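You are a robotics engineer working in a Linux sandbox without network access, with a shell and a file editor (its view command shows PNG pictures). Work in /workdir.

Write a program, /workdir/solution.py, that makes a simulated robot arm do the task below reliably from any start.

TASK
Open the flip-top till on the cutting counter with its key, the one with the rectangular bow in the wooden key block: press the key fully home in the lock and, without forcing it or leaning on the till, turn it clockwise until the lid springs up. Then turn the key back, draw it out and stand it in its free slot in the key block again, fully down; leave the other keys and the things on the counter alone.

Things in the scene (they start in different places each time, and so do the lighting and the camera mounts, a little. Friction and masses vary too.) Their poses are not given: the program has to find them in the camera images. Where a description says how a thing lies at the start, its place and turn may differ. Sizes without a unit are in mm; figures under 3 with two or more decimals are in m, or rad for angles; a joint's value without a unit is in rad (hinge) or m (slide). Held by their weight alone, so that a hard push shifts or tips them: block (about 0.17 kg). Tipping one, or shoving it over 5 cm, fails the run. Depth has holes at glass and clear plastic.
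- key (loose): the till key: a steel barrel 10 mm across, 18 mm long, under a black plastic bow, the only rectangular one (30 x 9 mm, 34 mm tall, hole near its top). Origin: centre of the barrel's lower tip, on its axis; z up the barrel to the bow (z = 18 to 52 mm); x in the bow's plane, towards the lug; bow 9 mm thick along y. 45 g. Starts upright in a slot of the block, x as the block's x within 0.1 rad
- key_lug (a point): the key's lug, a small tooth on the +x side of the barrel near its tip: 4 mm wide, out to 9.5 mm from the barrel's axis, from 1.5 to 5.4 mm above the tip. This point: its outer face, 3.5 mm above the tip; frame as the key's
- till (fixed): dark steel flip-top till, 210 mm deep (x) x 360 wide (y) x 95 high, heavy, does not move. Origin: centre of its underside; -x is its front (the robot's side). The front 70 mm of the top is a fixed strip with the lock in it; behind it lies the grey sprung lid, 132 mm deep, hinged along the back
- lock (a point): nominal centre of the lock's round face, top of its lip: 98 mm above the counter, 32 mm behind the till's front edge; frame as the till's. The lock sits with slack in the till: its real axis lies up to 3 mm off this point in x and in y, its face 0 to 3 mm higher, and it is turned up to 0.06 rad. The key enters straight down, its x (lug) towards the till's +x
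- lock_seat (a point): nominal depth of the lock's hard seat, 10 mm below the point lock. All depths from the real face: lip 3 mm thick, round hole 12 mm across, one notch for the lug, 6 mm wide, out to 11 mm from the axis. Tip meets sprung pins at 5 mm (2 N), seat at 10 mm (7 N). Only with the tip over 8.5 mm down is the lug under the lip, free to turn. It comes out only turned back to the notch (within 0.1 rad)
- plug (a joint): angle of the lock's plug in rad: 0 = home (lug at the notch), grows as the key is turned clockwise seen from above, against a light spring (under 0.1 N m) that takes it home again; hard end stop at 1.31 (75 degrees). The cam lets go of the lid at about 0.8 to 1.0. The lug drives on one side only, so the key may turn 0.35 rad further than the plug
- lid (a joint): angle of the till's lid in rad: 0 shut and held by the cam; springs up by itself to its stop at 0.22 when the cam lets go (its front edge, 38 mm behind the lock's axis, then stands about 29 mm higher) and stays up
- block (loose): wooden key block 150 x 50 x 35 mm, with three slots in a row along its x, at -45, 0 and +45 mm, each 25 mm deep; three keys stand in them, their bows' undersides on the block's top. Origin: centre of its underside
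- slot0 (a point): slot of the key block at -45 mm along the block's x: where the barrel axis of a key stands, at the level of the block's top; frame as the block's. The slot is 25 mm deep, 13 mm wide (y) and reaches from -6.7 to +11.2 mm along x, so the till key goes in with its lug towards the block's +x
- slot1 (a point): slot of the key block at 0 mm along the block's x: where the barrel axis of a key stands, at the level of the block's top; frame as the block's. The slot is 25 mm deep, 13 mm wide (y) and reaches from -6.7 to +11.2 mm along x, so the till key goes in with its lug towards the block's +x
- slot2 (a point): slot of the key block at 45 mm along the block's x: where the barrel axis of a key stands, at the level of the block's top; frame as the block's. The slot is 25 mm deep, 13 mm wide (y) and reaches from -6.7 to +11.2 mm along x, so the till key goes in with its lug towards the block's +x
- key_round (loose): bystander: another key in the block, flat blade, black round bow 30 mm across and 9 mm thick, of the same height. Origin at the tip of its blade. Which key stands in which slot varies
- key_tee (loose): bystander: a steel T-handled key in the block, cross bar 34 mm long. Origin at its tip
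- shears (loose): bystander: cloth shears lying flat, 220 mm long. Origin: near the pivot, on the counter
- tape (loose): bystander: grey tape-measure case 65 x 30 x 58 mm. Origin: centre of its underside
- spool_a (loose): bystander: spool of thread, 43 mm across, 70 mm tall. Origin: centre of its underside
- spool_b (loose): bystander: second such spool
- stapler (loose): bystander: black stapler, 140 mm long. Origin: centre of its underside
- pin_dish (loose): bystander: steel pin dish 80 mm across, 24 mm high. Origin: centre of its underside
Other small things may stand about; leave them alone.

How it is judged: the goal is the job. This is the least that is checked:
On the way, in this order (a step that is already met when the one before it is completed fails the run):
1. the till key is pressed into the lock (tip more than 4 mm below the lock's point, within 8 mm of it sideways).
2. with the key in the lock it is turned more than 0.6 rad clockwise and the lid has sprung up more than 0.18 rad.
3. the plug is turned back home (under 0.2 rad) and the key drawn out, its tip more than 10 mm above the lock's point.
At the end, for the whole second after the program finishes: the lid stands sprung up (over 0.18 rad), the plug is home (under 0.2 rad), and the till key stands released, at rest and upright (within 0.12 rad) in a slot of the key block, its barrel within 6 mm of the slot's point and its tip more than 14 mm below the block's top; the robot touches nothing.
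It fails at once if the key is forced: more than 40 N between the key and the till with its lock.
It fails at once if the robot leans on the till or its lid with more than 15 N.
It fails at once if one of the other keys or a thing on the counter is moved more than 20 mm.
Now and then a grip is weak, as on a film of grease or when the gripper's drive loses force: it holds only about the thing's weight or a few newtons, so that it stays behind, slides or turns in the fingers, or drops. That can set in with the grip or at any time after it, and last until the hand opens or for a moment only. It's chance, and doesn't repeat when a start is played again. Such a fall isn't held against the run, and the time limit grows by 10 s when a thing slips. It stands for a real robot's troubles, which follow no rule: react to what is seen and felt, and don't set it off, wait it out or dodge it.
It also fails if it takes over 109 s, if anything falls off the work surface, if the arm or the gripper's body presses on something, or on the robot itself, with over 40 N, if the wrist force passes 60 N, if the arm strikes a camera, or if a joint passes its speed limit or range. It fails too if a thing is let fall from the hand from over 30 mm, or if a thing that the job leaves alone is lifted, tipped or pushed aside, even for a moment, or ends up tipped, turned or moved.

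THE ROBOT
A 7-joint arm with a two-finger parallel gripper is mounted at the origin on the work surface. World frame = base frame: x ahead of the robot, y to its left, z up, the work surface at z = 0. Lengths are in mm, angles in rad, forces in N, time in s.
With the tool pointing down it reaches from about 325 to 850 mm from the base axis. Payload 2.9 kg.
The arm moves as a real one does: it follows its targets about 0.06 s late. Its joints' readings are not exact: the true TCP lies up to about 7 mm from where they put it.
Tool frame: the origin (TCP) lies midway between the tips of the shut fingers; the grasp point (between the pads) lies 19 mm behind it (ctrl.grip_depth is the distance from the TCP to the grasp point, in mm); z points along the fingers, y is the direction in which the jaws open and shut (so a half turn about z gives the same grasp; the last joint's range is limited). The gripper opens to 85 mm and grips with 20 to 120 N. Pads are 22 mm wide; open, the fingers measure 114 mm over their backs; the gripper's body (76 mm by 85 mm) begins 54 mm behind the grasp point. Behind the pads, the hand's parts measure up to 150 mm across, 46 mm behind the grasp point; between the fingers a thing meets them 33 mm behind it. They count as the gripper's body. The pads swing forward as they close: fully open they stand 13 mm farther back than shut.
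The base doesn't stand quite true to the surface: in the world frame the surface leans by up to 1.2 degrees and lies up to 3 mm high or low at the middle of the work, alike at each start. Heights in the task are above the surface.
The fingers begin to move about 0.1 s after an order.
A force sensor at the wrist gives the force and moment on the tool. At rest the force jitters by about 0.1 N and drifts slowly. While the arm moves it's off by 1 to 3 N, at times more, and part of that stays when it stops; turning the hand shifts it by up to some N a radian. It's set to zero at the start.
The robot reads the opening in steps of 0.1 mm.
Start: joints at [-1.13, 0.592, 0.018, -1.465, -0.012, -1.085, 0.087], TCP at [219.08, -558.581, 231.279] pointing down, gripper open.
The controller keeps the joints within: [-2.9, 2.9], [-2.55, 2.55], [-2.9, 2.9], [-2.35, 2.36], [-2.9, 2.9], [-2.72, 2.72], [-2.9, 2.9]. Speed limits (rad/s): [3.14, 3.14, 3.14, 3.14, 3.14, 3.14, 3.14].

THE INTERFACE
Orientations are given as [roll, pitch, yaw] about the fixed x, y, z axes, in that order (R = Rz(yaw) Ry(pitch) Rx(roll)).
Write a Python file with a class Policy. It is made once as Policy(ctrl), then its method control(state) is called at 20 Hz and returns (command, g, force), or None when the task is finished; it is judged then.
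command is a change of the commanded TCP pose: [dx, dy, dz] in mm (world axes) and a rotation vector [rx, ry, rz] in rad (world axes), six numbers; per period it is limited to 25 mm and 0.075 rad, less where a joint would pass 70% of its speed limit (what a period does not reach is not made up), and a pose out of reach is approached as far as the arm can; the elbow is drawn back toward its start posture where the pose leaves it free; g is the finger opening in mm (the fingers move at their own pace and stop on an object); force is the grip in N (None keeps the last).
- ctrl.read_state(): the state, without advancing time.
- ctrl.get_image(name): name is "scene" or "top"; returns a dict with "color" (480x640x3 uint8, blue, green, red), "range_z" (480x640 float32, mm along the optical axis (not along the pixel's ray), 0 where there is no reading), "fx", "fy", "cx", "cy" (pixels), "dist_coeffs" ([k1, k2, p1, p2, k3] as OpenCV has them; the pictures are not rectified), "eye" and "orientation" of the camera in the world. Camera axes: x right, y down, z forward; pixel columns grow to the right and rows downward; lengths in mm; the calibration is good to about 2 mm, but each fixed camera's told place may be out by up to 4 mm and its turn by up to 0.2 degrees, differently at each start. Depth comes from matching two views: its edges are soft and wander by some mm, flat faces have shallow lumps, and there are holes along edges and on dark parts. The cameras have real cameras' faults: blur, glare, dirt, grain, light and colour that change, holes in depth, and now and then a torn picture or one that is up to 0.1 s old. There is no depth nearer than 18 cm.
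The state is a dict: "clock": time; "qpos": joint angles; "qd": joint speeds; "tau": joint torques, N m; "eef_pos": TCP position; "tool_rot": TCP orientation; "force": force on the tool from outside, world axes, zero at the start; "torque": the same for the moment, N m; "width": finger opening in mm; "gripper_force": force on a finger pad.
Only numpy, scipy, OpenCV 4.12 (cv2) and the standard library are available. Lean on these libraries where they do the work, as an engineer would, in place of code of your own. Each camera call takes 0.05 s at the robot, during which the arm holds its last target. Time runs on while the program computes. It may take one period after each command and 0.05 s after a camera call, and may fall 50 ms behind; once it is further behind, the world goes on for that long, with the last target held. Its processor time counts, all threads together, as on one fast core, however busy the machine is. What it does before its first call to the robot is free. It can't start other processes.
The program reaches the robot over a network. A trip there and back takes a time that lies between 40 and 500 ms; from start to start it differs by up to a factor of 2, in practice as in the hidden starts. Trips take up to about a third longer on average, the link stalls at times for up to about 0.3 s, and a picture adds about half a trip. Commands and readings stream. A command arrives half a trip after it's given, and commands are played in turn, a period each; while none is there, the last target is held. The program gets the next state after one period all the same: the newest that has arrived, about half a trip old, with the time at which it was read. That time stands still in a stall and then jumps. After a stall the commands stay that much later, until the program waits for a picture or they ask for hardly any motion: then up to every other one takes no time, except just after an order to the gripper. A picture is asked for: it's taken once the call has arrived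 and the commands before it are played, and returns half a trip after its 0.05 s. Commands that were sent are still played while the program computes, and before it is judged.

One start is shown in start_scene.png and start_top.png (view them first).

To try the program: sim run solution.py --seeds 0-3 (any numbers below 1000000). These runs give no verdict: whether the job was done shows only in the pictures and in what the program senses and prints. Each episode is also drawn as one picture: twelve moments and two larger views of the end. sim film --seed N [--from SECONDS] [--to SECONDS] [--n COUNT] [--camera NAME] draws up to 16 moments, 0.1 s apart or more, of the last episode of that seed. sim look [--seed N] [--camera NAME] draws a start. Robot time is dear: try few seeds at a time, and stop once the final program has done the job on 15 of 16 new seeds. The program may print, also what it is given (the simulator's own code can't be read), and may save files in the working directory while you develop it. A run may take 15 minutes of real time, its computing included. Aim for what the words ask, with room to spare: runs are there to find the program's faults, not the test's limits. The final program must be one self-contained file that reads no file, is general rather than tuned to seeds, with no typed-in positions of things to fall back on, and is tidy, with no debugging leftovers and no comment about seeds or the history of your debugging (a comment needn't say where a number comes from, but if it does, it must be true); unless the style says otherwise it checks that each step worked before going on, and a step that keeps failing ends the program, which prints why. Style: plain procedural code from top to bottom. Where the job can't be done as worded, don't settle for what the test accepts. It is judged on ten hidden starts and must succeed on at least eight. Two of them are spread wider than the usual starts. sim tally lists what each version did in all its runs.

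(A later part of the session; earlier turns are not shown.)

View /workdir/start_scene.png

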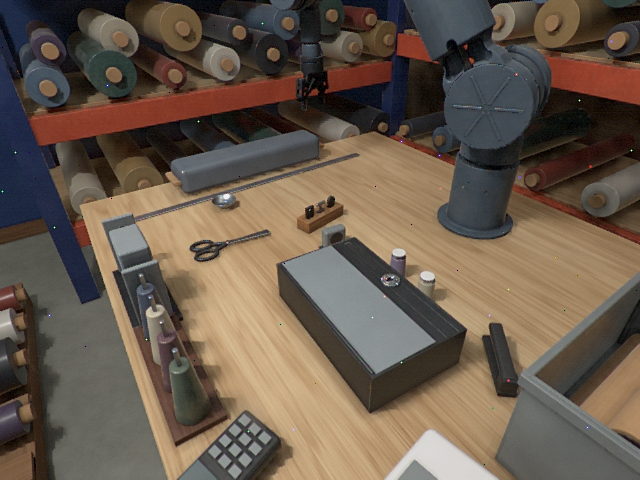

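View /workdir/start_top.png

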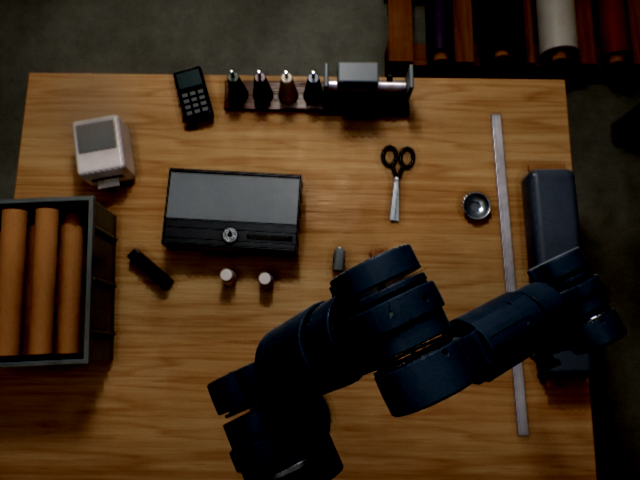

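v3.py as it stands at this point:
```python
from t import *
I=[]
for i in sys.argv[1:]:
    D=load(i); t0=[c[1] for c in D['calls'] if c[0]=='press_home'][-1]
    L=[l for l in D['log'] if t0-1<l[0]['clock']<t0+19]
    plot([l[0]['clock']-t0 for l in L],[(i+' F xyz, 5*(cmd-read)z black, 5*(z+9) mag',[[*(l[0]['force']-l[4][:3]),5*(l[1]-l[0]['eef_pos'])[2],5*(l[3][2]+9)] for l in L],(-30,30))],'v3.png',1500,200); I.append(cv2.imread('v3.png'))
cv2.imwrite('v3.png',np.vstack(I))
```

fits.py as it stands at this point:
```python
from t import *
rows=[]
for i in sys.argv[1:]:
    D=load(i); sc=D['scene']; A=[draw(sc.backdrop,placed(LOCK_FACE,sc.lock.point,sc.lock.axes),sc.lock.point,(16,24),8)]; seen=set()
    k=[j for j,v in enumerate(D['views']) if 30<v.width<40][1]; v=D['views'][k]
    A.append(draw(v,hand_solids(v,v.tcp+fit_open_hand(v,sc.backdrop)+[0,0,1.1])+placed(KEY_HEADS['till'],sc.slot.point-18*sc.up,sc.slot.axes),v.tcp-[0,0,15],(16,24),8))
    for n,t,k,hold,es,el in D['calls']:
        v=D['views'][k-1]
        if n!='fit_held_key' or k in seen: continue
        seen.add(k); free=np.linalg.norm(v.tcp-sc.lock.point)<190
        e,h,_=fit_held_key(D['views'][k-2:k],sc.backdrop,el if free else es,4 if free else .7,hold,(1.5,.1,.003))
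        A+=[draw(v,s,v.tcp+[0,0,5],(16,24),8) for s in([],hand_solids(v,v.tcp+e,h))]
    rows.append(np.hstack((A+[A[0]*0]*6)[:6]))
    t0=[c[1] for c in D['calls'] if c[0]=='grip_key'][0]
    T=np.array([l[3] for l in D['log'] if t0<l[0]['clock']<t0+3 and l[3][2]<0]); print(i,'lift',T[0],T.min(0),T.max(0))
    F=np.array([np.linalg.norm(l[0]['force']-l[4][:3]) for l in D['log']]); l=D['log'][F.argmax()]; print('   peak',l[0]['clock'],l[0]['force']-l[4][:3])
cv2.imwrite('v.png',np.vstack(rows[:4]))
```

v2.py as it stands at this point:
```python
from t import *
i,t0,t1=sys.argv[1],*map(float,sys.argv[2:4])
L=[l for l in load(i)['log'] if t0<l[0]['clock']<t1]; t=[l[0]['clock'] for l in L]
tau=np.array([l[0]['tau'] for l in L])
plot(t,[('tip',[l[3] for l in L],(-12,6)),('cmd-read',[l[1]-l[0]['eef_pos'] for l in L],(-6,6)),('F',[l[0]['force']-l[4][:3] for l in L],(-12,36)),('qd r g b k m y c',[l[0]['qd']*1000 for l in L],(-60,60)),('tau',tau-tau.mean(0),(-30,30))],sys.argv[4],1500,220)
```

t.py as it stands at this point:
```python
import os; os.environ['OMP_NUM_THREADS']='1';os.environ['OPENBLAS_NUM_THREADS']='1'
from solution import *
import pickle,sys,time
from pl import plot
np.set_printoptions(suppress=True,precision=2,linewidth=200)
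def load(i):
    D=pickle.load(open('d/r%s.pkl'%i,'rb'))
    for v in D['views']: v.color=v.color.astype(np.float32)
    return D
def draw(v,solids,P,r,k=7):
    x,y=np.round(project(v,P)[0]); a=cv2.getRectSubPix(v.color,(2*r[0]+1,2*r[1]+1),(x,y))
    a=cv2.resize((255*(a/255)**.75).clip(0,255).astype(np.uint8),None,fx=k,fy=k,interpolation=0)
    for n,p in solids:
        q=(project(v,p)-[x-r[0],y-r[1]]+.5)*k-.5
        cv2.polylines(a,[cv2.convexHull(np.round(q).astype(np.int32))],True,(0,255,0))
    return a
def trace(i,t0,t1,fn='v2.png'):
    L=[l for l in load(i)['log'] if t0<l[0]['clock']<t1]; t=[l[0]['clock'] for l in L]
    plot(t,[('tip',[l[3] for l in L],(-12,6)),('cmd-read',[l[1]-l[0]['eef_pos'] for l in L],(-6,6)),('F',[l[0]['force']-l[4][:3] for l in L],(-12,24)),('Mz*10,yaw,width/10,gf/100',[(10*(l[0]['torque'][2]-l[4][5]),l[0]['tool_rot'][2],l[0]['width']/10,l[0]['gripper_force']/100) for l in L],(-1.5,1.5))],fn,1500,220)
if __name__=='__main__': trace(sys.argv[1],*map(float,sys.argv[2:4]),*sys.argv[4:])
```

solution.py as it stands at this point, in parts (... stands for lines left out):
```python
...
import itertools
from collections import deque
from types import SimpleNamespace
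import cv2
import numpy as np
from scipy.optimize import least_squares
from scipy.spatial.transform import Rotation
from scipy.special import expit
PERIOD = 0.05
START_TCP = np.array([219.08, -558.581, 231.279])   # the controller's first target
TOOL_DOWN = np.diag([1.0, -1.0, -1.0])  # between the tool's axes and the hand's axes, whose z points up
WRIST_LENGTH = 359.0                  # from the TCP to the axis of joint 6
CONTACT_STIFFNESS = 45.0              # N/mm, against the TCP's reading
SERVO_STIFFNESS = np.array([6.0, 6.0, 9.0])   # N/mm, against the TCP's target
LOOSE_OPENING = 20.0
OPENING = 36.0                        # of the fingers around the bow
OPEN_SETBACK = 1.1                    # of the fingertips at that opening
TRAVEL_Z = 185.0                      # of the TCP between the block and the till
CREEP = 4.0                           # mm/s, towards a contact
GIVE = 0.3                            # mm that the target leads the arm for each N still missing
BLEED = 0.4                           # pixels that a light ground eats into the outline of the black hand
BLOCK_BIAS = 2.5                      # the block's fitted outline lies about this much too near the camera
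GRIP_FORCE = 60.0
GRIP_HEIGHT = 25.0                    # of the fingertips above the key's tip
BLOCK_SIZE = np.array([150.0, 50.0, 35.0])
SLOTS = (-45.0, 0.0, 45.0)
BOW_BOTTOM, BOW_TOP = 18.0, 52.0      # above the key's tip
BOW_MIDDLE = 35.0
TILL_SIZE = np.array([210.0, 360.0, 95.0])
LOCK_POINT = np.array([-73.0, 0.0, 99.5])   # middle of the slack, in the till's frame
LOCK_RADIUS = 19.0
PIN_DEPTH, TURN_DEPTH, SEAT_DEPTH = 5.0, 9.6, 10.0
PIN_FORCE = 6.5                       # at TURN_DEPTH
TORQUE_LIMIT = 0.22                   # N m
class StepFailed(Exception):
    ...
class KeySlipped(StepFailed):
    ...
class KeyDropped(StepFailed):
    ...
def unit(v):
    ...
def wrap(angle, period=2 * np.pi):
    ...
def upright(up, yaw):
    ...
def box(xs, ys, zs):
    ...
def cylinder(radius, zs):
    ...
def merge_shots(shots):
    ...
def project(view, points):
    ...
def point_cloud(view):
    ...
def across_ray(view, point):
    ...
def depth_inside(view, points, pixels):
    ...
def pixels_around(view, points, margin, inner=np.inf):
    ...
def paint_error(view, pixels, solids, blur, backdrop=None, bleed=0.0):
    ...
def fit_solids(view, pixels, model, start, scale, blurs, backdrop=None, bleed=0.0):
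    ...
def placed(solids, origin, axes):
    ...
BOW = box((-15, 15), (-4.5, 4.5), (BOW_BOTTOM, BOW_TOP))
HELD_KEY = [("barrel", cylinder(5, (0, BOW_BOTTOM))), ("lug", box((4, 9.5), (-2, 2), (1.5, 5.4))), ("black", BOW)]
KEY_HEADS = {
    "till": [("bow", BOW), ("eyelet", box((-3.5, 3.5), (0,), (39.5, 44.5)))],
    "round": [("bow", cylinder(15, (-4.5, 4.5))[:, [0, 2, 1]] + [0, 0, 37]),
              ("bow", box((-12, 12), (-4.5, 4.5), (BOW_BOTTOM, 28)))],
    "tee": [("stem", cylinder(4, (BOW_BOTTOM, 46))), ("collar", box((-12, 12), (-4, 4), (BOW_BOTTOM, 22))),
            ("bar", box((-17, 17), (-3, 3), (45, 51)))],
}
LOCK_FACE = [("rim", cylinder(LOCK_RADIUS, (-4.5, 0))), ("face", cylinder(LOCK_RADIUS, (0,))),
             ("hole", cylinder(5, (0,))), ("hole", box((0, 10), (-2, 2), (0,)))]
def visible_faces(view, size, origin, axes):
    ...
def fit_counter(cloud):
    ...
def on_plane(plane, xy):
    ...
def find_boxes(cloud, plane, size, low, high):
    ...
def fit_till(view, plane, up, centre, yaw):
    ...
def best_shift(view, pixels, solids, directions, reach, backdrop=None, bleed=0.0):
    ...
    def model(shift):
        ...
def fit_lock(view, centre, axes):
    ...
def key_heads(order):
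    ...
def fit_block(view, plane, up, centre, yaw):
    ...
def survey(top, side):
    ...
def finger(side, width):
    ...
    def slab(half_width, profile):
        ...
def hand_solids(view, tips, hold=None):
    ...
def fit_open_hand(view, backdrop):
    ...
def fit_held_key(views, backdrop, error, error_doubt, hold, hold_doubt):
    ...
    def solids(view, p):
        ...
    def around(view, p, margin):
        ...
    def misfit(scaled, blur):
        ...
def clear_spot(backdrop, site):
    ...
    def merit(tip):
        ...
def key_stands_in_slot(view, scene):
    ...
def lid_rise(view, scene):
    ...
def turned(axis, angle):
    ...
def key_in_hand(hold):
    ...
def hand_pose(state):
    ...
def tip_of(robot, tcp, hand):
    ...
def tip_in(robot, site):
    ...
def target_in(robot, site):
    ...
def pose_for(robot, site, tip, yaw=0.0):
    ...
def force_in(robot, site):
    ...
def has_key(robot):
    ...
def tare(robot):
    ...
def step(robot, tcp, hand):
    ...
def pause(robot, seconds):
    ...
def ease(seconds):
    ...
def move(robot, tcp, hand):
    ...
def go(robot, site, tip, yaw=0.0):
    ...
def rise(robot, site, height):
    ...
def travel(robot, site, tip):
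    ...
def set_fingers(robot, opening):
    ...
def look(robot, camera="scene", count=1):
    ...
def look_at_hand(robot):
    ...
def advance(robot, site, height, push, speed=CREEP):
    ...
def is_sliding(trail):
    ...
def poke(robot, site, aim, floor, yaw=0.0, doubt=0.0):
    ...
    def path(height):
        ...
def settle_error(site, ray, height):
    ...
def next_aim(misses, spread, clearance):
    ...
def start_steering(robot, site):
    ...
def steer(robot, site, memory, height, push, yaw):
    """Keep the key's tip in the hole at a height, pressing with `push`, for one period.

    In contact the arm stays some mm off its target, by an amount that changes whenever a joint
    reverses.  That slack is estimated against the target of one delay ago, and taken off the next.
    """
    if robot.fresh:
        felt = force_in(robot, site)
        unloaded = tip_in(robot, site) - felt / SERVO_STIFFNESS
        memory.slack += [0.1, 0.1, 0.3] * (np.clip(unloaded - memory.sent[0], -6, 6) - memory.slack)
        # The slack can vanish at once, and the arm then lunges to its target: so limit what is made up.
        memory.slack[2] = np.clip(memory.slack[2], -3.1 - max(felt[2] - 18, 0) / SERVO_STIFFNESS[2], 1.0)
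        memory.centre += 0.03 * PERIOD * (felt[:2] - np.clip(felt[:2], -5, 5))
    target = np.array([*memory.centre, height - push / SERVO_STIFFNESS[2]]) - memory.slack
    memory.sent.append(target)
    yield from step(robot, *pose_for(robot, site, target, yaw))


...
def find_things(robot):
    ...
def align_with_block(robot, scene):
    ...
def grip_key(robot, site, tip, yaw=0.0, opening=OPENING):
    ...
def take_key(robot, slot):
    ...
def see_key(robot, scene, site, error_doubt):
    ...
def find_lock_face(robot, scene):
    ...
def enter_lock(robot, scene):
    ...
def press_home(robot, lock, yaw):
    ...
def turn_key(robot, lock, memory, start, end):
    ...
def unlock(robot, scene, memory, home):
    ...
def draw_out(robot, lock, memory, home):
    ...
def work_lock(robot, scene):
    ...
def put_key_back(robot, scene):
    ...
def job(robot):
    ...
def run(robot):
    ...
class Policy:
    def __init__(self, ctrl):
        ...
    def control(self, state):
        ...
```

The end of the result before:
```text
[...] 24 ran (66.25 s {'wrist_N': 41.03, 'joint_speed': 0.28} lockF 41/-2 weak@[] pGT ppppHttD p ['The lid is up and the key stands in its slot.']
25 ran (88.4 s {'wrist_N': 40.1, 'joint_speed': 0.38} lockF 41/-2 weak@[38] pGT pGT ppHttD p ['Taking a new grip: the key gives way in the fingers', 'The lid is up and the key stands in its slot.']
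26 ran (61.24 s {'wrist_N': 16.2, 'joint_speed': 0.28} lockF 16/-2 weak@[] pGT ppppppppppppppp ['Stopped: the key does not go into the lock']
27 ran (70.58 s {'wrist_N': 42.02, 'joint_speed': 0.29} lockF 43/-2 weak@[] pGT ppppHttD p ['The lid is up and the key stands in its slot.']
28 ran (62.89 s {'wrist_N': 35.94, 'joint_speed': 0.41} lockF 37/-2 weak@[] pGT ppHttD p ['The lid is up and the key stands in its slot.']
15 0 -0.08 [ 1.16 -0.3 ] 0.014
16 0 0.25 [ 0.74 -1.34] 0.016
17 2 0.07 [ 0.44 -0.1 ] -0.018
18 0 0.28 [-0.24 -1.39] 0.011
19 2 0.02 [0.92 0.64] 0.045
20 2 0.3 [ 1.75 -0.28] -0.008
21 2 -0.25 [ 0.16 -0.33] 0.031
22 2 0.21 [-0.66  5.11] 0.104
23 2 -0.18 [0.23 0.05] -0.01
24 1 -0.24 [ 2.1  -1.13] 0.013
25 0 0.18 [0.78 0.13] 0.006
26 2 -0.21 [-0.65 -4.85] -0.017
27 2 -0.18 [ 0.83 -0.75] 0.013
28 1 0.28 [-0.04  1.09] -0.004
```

```bash
cd /workdir; mkdir -p d/d; for i in $(seq 15 28); do cp d/r$i.pkl d/d; done; python3 v3.py 17 18 19 22 24 20 21; python3 fits.py 26 22 25 23; grep -A28 "seed 26: " log.txt | cut -c1-110; grep -A14 "seed 25: " log.txt | cut -c1-110; grep -A16 "seed 17: " log.txt | tail -4; python3 v2.py 17 31 48 v2.png
```

View /workdir/v3.png

View /workdir/v2.png

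View /workdir/v.png

```text
26 lift [ -0.11  -0.44 -18.  ] [ -0.62  -1.65 -18.  ] [ 0.78  0.07 -0.67]
   peak 13.3417 [-2.12  3.01 15.89]
22 lift [  0.05  -0.01 -17.89] [ -0.4   -0.19 -17.89] [ 0.15  0.39 -1.04]
   peak 41.55 [-2.79  2.42 43.64]
25 lift [ -0.02  -0.09 -17.95] [ -0.5   -0.27 -17.95] [ 0.11  0.46 -0.41]
   peak 69.4167 [-1.48 -0.1  40.67]
23 lift [ -0.01   0.05 -17.96] [ -0.46  -0.14 -17.96] [ 0.24  0.21 -0.69]
   peak 43.5833 [-0.26 -0.74 23.58]
seed 26: ran (61.24 s, 1.23 s of it while the program computed)
  peaks (forces smoothed over 0.04 s; joint_speed as a share of its limit): {'wrist_N': 16.2, 'joint_speed': 0
  printed:
    2.7 survey ns lock [513.41 172.64 105.42] slot [ 498.65 -204.45   32.93]
    13.1 poke [ 0.02 -0.03 -3.02] 
    13.1 settle_error None [ 1.94  8.01 -1.15]
    14.5 grip_key None 
    17.2 take_key None 
    21.0 fit_held_key ([4.48 1.71 2.15], [-2.05  9.56  0.  ], 772061.40) 
    21.0 fit_held_key ([4.16 1.42 2.79], [-1.15 12.7  -0.29], 764898.70) 
    23.9 poke [-4.54  5.39  3.32] 
    23.9 settle_error None [ 0.79 -1.55 -1.22]
    26.3 poke [-0.11 -0.18  0.01] 
    28.9 poke [1.08 0.88 0.04] 
    31.6 poke [-1.01 -0.86 -0.04] 
    34.1 poke [-0.11  0.58  0.03] 
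    36.7 poke [ 1.35 -0.37  0.03] 
    39.3 poke [ 0.49 -1.72 -0.  ] 
    41.8 poke [-1.36  0.5   0.01] 
    44.3 poke [0.66 2.11 0.04] 
    46.8 poke [-1.88 -1.49 -0.06] 
    49.4 poke [2.48 1.63 0.06] 
    52.0 poke [-0.71 -2.21 -0.09] 
    54.5 poke [-0.55  1.39  0.04] 
    57.0 poke [-2.33  0.38 -0.01] 
    59.5 poke [2.62 0.66 0.06] 
    Stopped: the key does not go into the lock
    d/r_198890.pkl
seed 27: ran (70.58 s, 1.43 s of it while the program computed)
seed 25: ran (88.4 s, 2.1 s of it while the program computed)
  peaks (forces smoothed over 0.04 s; joint_speed as a share of its limit): {'wrist_N': 40.1, 'joint_speed': 0
  printed:
    3.0 survey ns lock [537.27  -9.17  98.76] slot [ 381.91 -392.13   28.  ]
    12.2 poke [ 0.01 -0.05  1.65] 
    12.2 settle_error None [-9.13  1.58 -2.96]
    13.5 grip_key None 
    16.4 take_key None 
    20.7 fit_held_key ([-4.2  -1.72 -2.83], [ 0.59 10.55  0.  ], 230936.26) 
    20.7 fit_held_key ([-4.16 -1.62 -3.  ], [ 0.79 10.81  0.01], 226581.47) 
    Taking a new grip: the key gives way in the fingers
    28.2 fit_held_key ([-9.06  0.89 -2.79], [ 1.89 10.42  0.  ], 163217.29) 
    28.2 fit_held_key ([-9.17  0.88 -2.65], [ 2.16 10.24  0.01], 162362.03) 
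    35.6 poke [  0.13   0.05 -17.7 ] 
    40.0 grip_key None 
    29.9 poke [ 0.29 -1.   -4.16] 
    31.7 press_home True tip [ -0.47  -0.58 -10.13] F [-0.44  0.03  9.63]
    39.4 turn_key -1.25 tip [ -0.14  -0.6  -10.38] F [ 5.82 -2.18 16.81]
    39.9 lid_rise 18.44
```

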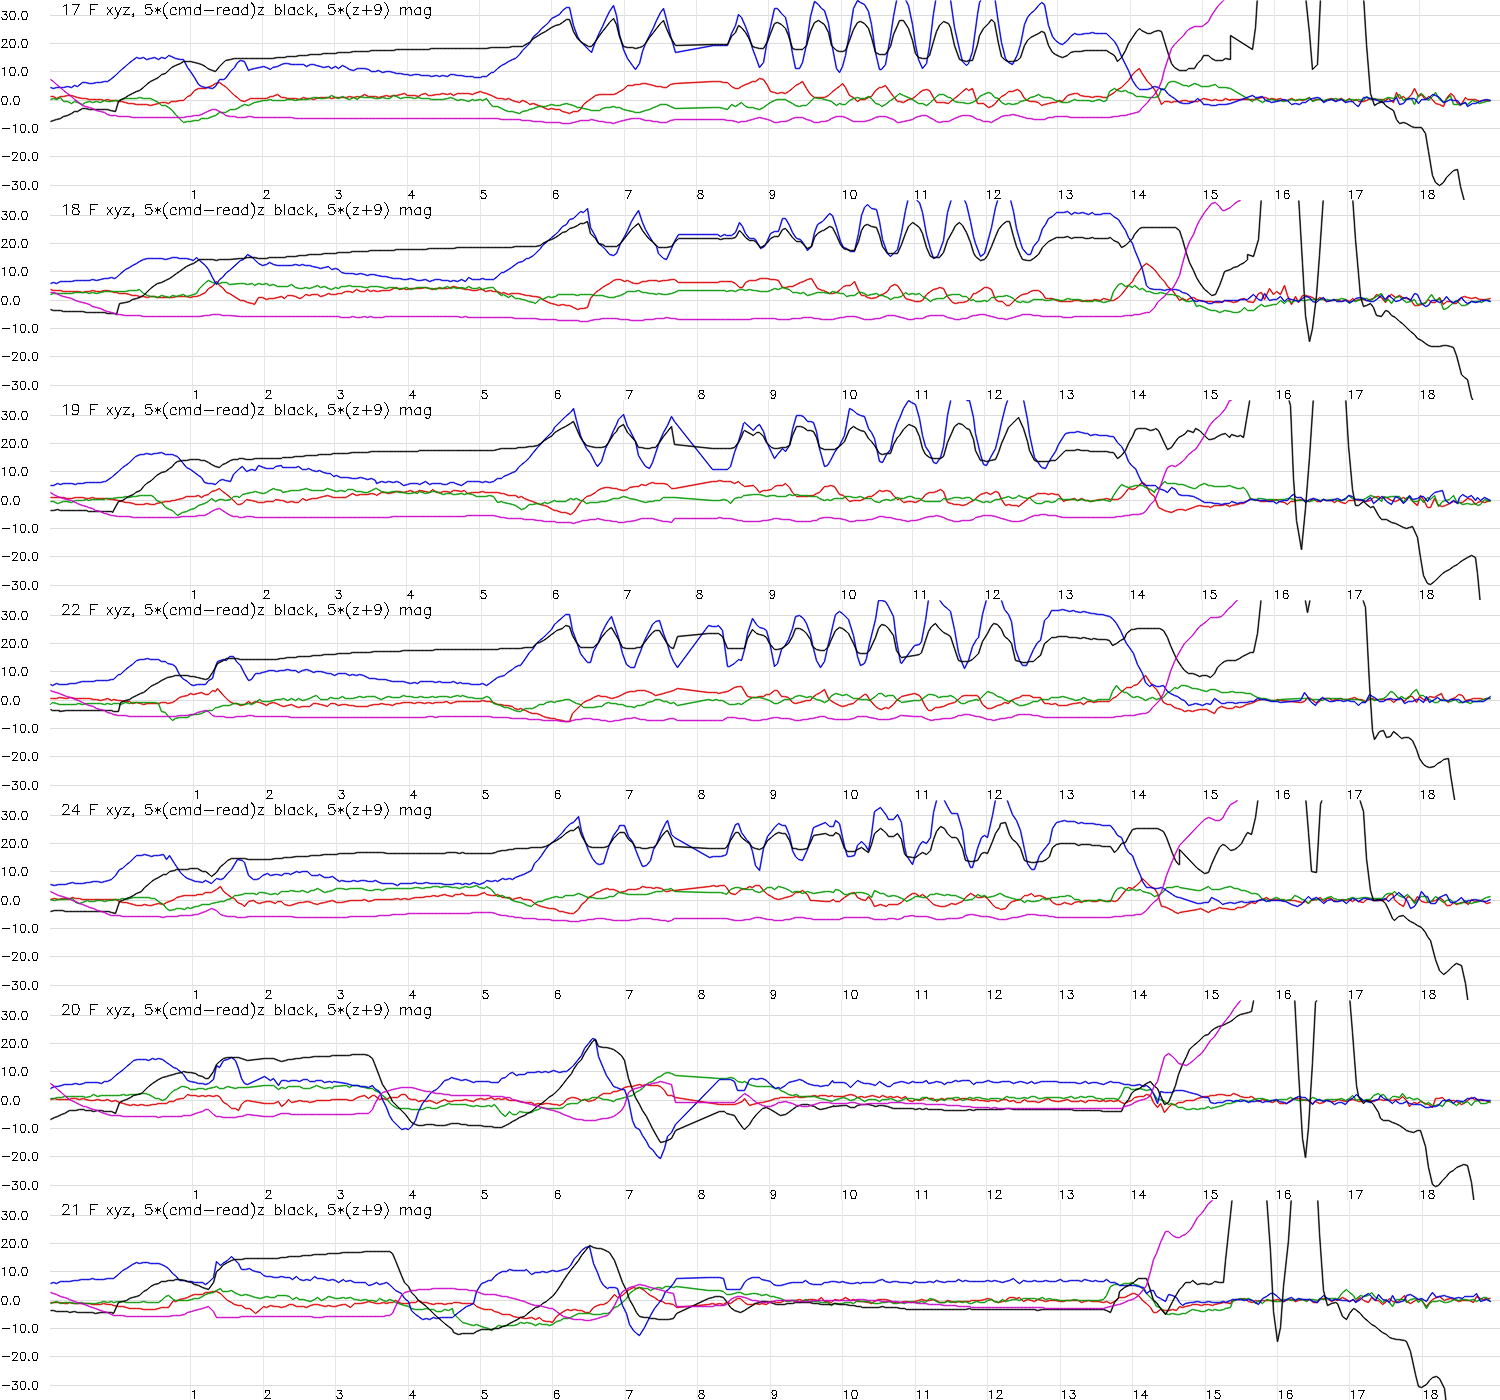

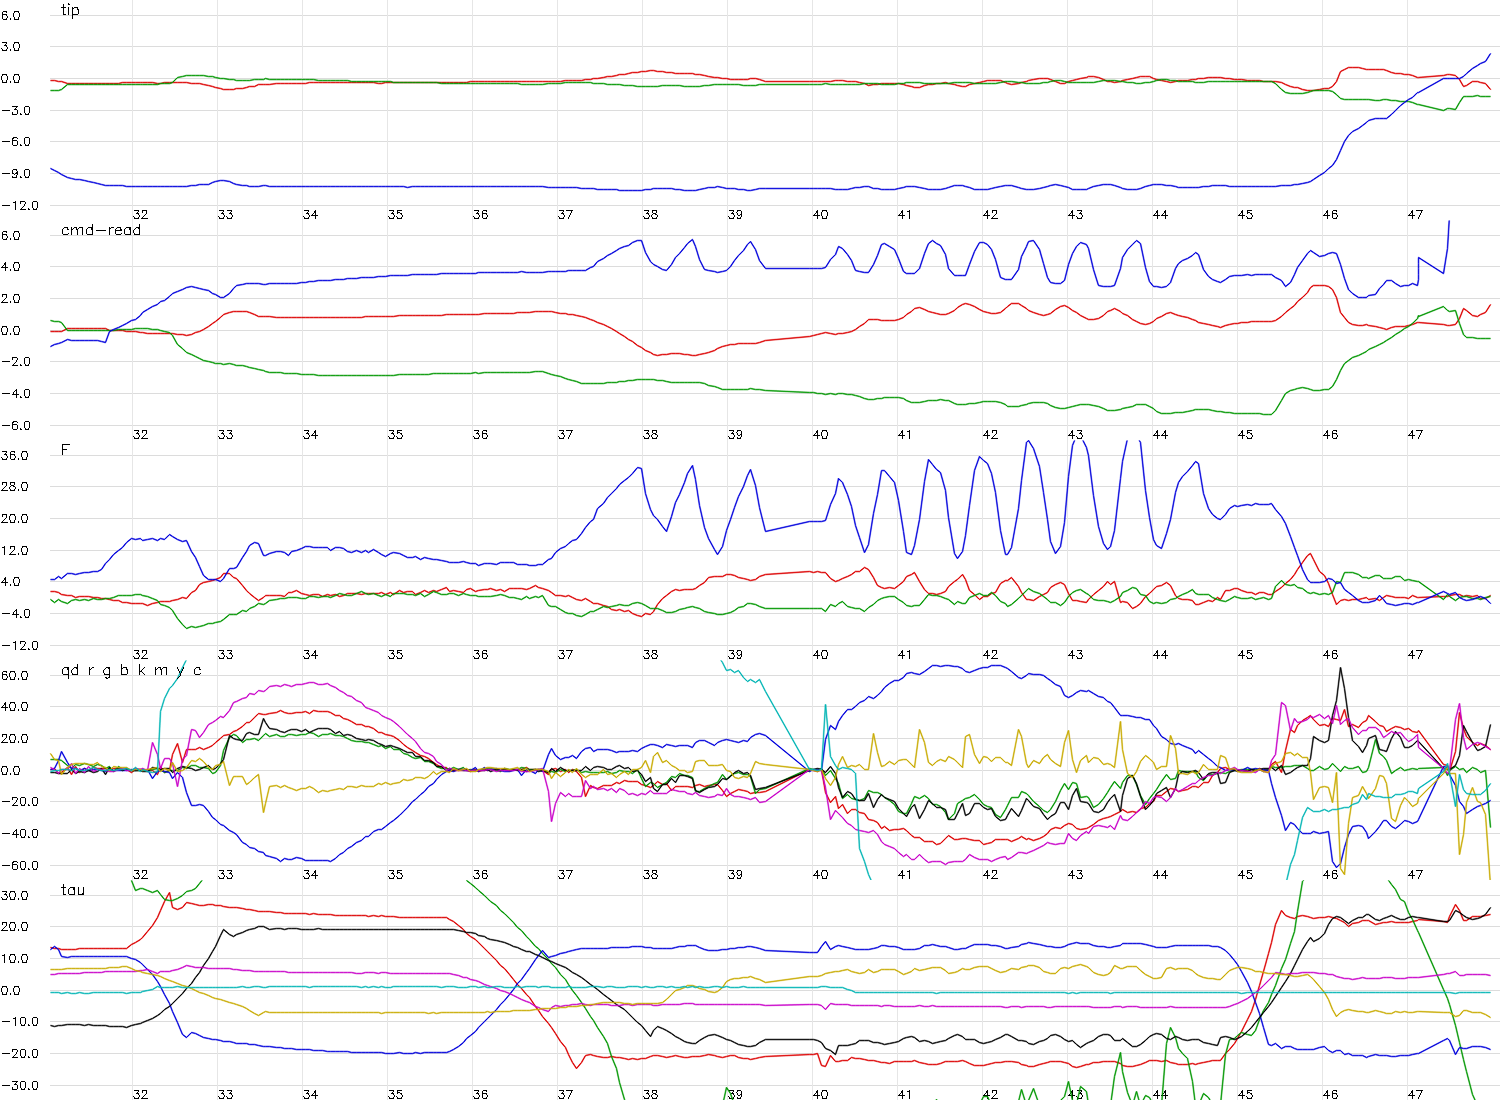

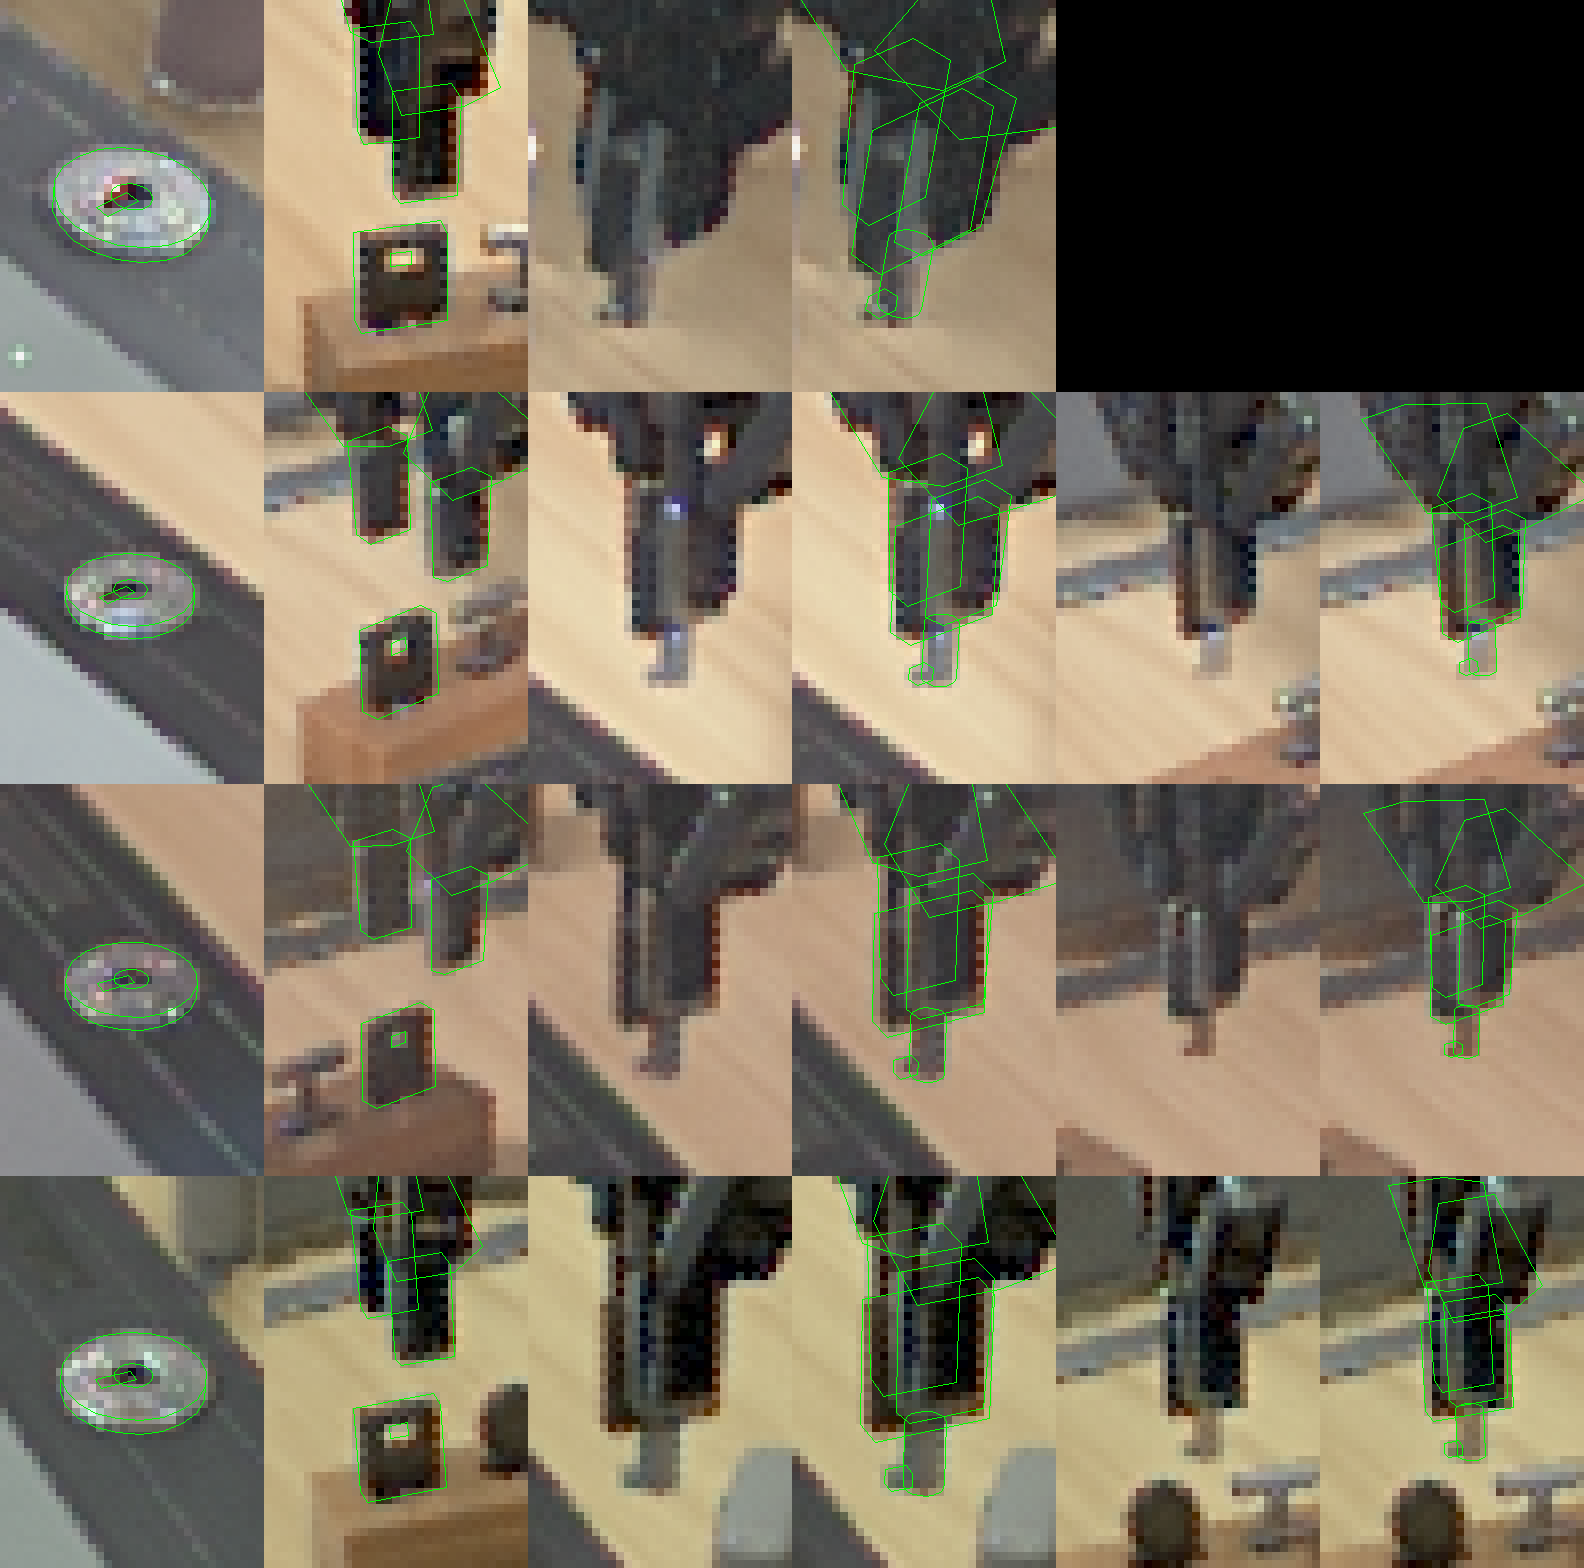

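```bash
cd /workdir; cat > kin.py <<'E'
from t import *
L=pickle.load(open('d/e2.pkl','rb'))[0][::5]; ref=L[-1][3]; L=L+pickle.load(open('d/e1.pkl','rb'))[0][::5]
Q=np.array([l[3]['qpos'] for l in L])-ref['qpos'];P=np.array([l[3]['eef_pos'] for l in L]);R=Rotation.from_euler('xyz',[l[3]['tool_rot'] for l in L]);R0=Rotation.from_euler('xyz',ref['tool_rot'])
def rots(w): return [Rotation.from_rotvec(Q[:,[j]]*unit(w[j])) for j in range(7)]
def f(w):
    T=R0
    for r in rots(w.reshape(7,3))[::-1]: T=r*T
    return (T*R.inv()).as_rotvec().ravel()
w=np.array([unit(a) for a in least_squares(f,[0,0,1,-.3,.96,0,.53,.16,.83,.25,-.97,.03,.75,.18,-.63,.23,-.97,0,0,0,-1]).x.reshape(7,3)]); rs=rots(w)
def g(c):
    c=c.reshape(7,3); p=np.zeros_like(P)
    for j in range(6,-1,-1): p=rs[j].apply(p-c[j])+c[j]
    return np.r_[(p+ref['eef_pos']-P).ravel(),(c*w).sum(1)]
c=least_squares(g,np.zeros(21)).x.reshape(7,3)
pickle.dump((w,c+ref['eef_pos'],ref['qpos'],ref['eef_pos'],R0.as_matrix()),open('d/kin.pkl','wb'))
E
python3 kin.py; cat > ms.py <<'E'
from t import *
W,CC,QR,PR,RR=pickle.load(open('d/kin.pkl','rb'))
def fk(q):
    R=np.eye(3);p=np.zeros(3);A=[];B=[]
    for w,c,r in zip(W,CC,Rotation.from_rotvec(W*(q-QR)[:,None]).as_matrix()):
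        A.append(R@w);B.append(R@c+p); p=p+R@(c-r@c);R=R@r
    x=R@PR+p; A=np.array(A)
    return x,R@RR,np.vstack([np.cross(A,x-np.array(B)).T,A.T])
if __name__=='__main__':
  for i in(17,18,19,22,24,27):
    D=load(i); t0=[c[1] for c in D['calls'] if c[0]=='press_home'][-1]; L=D['log']; K=[k for k,l in enumerate(L) if t0+.3<l[0]['clock']<t0+7.4]; out=[]
    for d in range(3,10):
        X=[];Y=[]
        for k in K:
            s=L[k][0]; x,R,J=fk(s['qpos']); Wt=np.array([1,1,1,300,300])
            Y.append(Wt*np.r_[L[k-d][1]-x,np.cross(-R[:,2],L[k-d][2][:,2])[:2]]); X.append(np.c_[(Wt[:,None]*J[:5]*s['tau'])[:,:6],np.eye(5),np.eye(5)*s['qpos'][2]])
        c,r,*_=np.linalg.lstsq(np.vstack(X),np.concatenate(Y),rcond=None); out.append((np.sqrt(r[0]/len(K)/5).round(2),d,(1/c[:6]).round()))
    T=np.array([L[k][0]['tau'] for k in K]); print(i,*min(out,key=lambda o:o[0]),(T[65]-T[-1])/2,np.ptp(T,axis=0)/2)
  import glob
  for f in sorted(glob.glob('d/[cd]/*.pkl')):
    D=pickle.load(open(f,'rb')); t0=[c[1] for c in D['calls'] if c[0]=='press_home']
    if not t0: continue
    L=[l for l in D['log'] if t0[-1]+.5<l[0]['clock']<t0[-1]+7.4]; F=np.array([np.linalg.norm(l[0]['force']-l[4][:3]) for l in L]); z=np.array([l[3][2] for l in L])
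    k=np.nonzero(z>-8.6)[0]; k=k[0] if len(k) else None
    print(f,'min before %.1f'%np.convolve(F[:k-8 if k else None],[.5,.5],'valid').min(),F[k-8:k] if k else '')
E
python3 ms.py
```

```text
17 0.24 3 [6347. 8864. 4217. 3429. 2100. 1327.] [ 21.92  38.25 -16.53  17.86   4.84  -5.38   0.05] [27.82 47.97 17.02 18.53  7.12  7.    0.89]
18 0.25 6 [5803. 8922. 3648. 3206. 1568. 1348.] [ 22.37  39.5  -16.5   18.08   4.95  -4.6    0.02] [25.84 48.93 18.32 20.24  6.55  6.63  0.15]
19 0.24 4 [5167. 8200. 3304. 3226. 1421. 1369.] [ 22.43  40.09 -16.17  17.18   5.13  -4.91   0.04] [27.61 49.21 17.08 19.83  7.13  7.22  0.88]
22 0.24 3 [6076. 9178. 4229. 3351. 1958. 1534.] [ 22.81  41.5  -16.32  19.08   5.07  -5.9    0.04] [28.31 48.65 16.83 19.46  7.54  6.56  0.94]
24 0.23 3 [5675. 8658. 3867. 3175. 1806. 1400.] [ 22.65  39.15 -16.19  18.11   5.08  -5.22   0.09] [28.03 48.92 17.05 19.25  7.14  6.8   0.87]
27 0.24 6 [5278. 8224. 3448. 3421. 1512. 1478.] [ 22.33  40.49 -16.32  17.29   5.03  -4.14   0.  ] [27.66 48.76 16.97 19.14  7.01  7.42  1.  ]
d/c/r1.pkl min before 6.1 [8.36 8.48 6.35 5.54 4.72 3.82 3.44 3.56]
d/c/r10.pkl min before 4.4 [6.81 5.61 5.78 5.78 5.65 5.43 4.7  5.23]
d/c/r11.pkl min before 5.9 [12.87 11.22  6.09  6.19  6.2   6.37  5.75  5.59]
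d/c/r12.pkl min before 7.5 [7.77 7.64 7.58 7.65 7.08 6.09 6.86 5.51]
d/c/r13.pkl min before 6.3 [6.18 5.73 6.27 5.19 4.89 4.73 5.12 3.63]
d/c/r14.pkl min before 6.6 [7.23 6.85 6.63 6.72 6.25 6.3  5.35 5.3 ]
d/c/r15.pkl min before 13.2 [12.42 10.05  7.88  7.78  7.22  6.83  6.73  5.17]
d/c/r16.pkl min before 6.7 [7.12 6.64 6.81 6.4  6.03 6.65 6.59 7.36]
d/d/r15.pkl min before 6.9 [7.81 7.3  7.83 7.7  7.06 7.63 6.47 5.61]
d/d/r16.pkl min before 5.1 
d/d/r17.pkl min before 8.5 
d/d/r18.pkl min before 8.7 
d/d/r19.pkl min before 6.4 
d/d/r20.pkl min before 6.9 [7.24 7.27 6.85 6.54 6.15 6.62 5.52 4.02]
d/d/r21.pkl min before 5.4 [6.31 5.65 5.79 6.35 5.53 4.6  3.36 2.85]
d/d/r22.pkl min before 5.5 
d/d/r23.pkl min before 5.8 [6.43 6.63 5.34 5.9  5.49 4.97 5.08 5.13]
d/d/r24.pkl min before 6.7 
d/d/r25.pkl min before 6.5 
d/d/r27.pkl min before 5.8 
d/d/r28.pkl min before 6.8
```

```bash
cd /workdir; cat > ms2.py <<'E'
from ms import *
import solution as S, glob
from multiprocessing import Pool
Q0=np.array([-1.13,.592,.018,-1.465,-.012,-1.085,.087])
def starts():
    out=[]
    for f in sorted(glob.glob('d/[cd]/*.pkl')):
        D=pickle.load(open(f,'rb')); t0=[c[1] for c in D['calls'] if c[0]=='press_home']
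        if t0: out.append([l[0] for l in D['log'] if l[0]['clock']<t0[-1]-.5][-1])
    return out
if not os.path.exists('d/st.pkl'): pickle.dump(starts(),open('d/st.pkl','wb'))
ST=pickle.load(open('d/st.pkl','rb'))
def sim(a):
    n,src=a; exec(src,S.__dict__); rg=np.random.default_rng(n); st=ST[n%len(ST)]
    Kp=np.array([5700,8700,3800,3300,1700,1400,300.]); f=np.array([22.5,40,16.3,18,5,6.5,.9]); Dm=Kp*.045
    q=st['qpos'].copy(); qt=q.copy(); q3=q[2]; x0,R0,J=fk(q); ax=R0@TOOL_DOWN
    I=f*np.array([rg.uniform(.4,1),1,rg.uniform(-1,1),-rg.uniform(.7,1),rg.uniform(-1,1),1,0]); thr=rg.uniform(4.8,6.2); d=int(rg.integers(3,9))
    site=SimpleNamespace(point=x0+ax[:,2]*7+ax@key_in_hand([0,10,0])[0],axes=ax,error=np.zeros(3)); hole=rg.normal(0,.5,2); ecc=rg.normal(0,.5)
    def state(t,x,R,F): return dict(clock=t,eef_pos=x,tool_rot=Rotation.from_matrix(R).as_euler('xyz'),force=ax@F+rg.normal(0,.3,3),torque=np.zeros(3),gripper_force=60,width=8,tau=Kp*(qt-q)+I+[0,-70,-3,20,0,0,0],qpos=q.copy())
    H=[state(0,x0,R0,np.zeros(3))]*d
    rb=SimpleNamespace(state=H[0],fresh=True,tcp=x0,hand=ax,opening=0,hold=np.array([0,10,0.]),weak=False,zero=np.zeros(6),recent=deque(maxlen=8))
    def prog():
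        yield from S.press_home(rb,site,0); m=S.start_steering(rb,site)
        y=yield from S.turn_key(rb,site,m,0,-1.25)
        for _ in range(d+4): yield None
        yield from S.turn_key(rb,site,m,y,0); yield from S.draw_out(rb,site,m,0)
    log=[]; t=0; Ff=0; stall=0; Qd=deque()
    for c in prog():
        Qd.append(None if c is None else (rb.tcp,rb.hand))
        if stall==0 and rg.random()<.006 and len(Qd)<3: stall=int(rg.integers(2,7))
        tg=None if stall else Qd.popleft(); dq=np.zeros(7)
        if tg is not None:
            xt,Rt,Jt=fk(qt); Ji=np.linalg.pinv(Jt); nn=np.linalg.svd(Jt)[2][-1]
            dq=Ji@np.r_[tg[0]-xt,Rotation.from_matrix(tg[1]@TOOL_DOWN@Rt.T).as_rotvec()]-nn/nn[2]*(qt[2]-q3)*.37*.05
        x,R,J=fk(q); yaw=np.arctan2(R[:,0]@ax[:,1],R[:,0]@ax[:,0]); p0=(x-x0)@ax-[0,0,7]; p0[:2]+=ecc*np.array([np.cos(yaw)-1,np.sin(yaw)])-hole; qa=q.copy(); Jl=ax.T@J[:3]
        lug=4*np.clip((-yaw-.15)*10,0,1)*np.array([-np.sin(yaw),np.cos(yaw),0])*(dq[6]>0); pk=0
        for _ in range(10):
            qt+=dq/10; p=p0+Jl@(q-qa); r=np.hypot(p[0],p[1]); F=lug.copy()
            if p[2]<0: F[:2]-=p[:2]/r*max(r-.9,0)*9
            F[2]=(p[2]<-5)*(-p[2]-3)*.95+45*max(-10-p[2],0)-(yaw<-.15)*30*max(p[2]+8.5,0)
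            Ff+=(np.linalg.norm(F)-Ff)*.1; e=qt-q
            if Ff<thr: I=np.clip(I+Kp*e*.005/.22,-1.3*f,1.3*f)
            T=Kp*e+I+Jl.T@F/1000; q+=(T-np.clip(T,-f,f))/Dm*.005
        t+=.05; x,R,J=fk(q); H.append(state(t,x,R,F)); rb.fresh=not stall
        if not stall: rb.state=H[-d]
        stall=max(stall-1,0); log.append([t,*F,5*(rb.tcp-x)[2],5*(p[2]+9),-20*yaw])
        if p[2]>0: break
    return np.array(log)
def trial(name,*pairs,N=32,show=False):
    t=open('solution.py').read()
    for a,b in pairs: assert a in t,a; t=t.replace(a,b)
    with Pool(4) as p: L=p.map(sim,[(n,t) for n in range(N)])
    pk=np.array([np.linalg.norm(l[:,1:4],axis=1).max() for l in L]); print(name,'peak med/90/max',np.percentile(pk,[50,90,100]),'push',max(l[:,3].max() for l in L).round(),'pull',np.percentile([l[:,3].min() for l in L],[50,0]),flush=True)
    if show:
        I=[]
        for k in [0,1,2,*np.argsort(pk)[-3:]]: plot(L[k][:,0],[(str(k),L[k][:,1:],(-30,30))],'v3.png',1500,200); I.append(cv2.imread('v3.png'))
        cv2.imwrite('v3.png',np.vstack(I))
CAP="-3.1 - max(felt[2] - 18, 0) / SERVO_STIFFNESS[2]"
if __name__=='__main__':
    trial('cap'); trial('nocap',(CAP,'-6'),show=True)
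E
time python3 ms2.py
```

View /workdir/v3.png

```text
cap peak med/90/max [22.38 30.01 38.01] push 37.0 pull [  0.  -23.4]
nocap peak med/90/max [18.01 28.08 47.99] push 43.0 pull [-17.29 -46.08]

real	0m4.498s
user	0m14.722s
sys	0m0.286s
```

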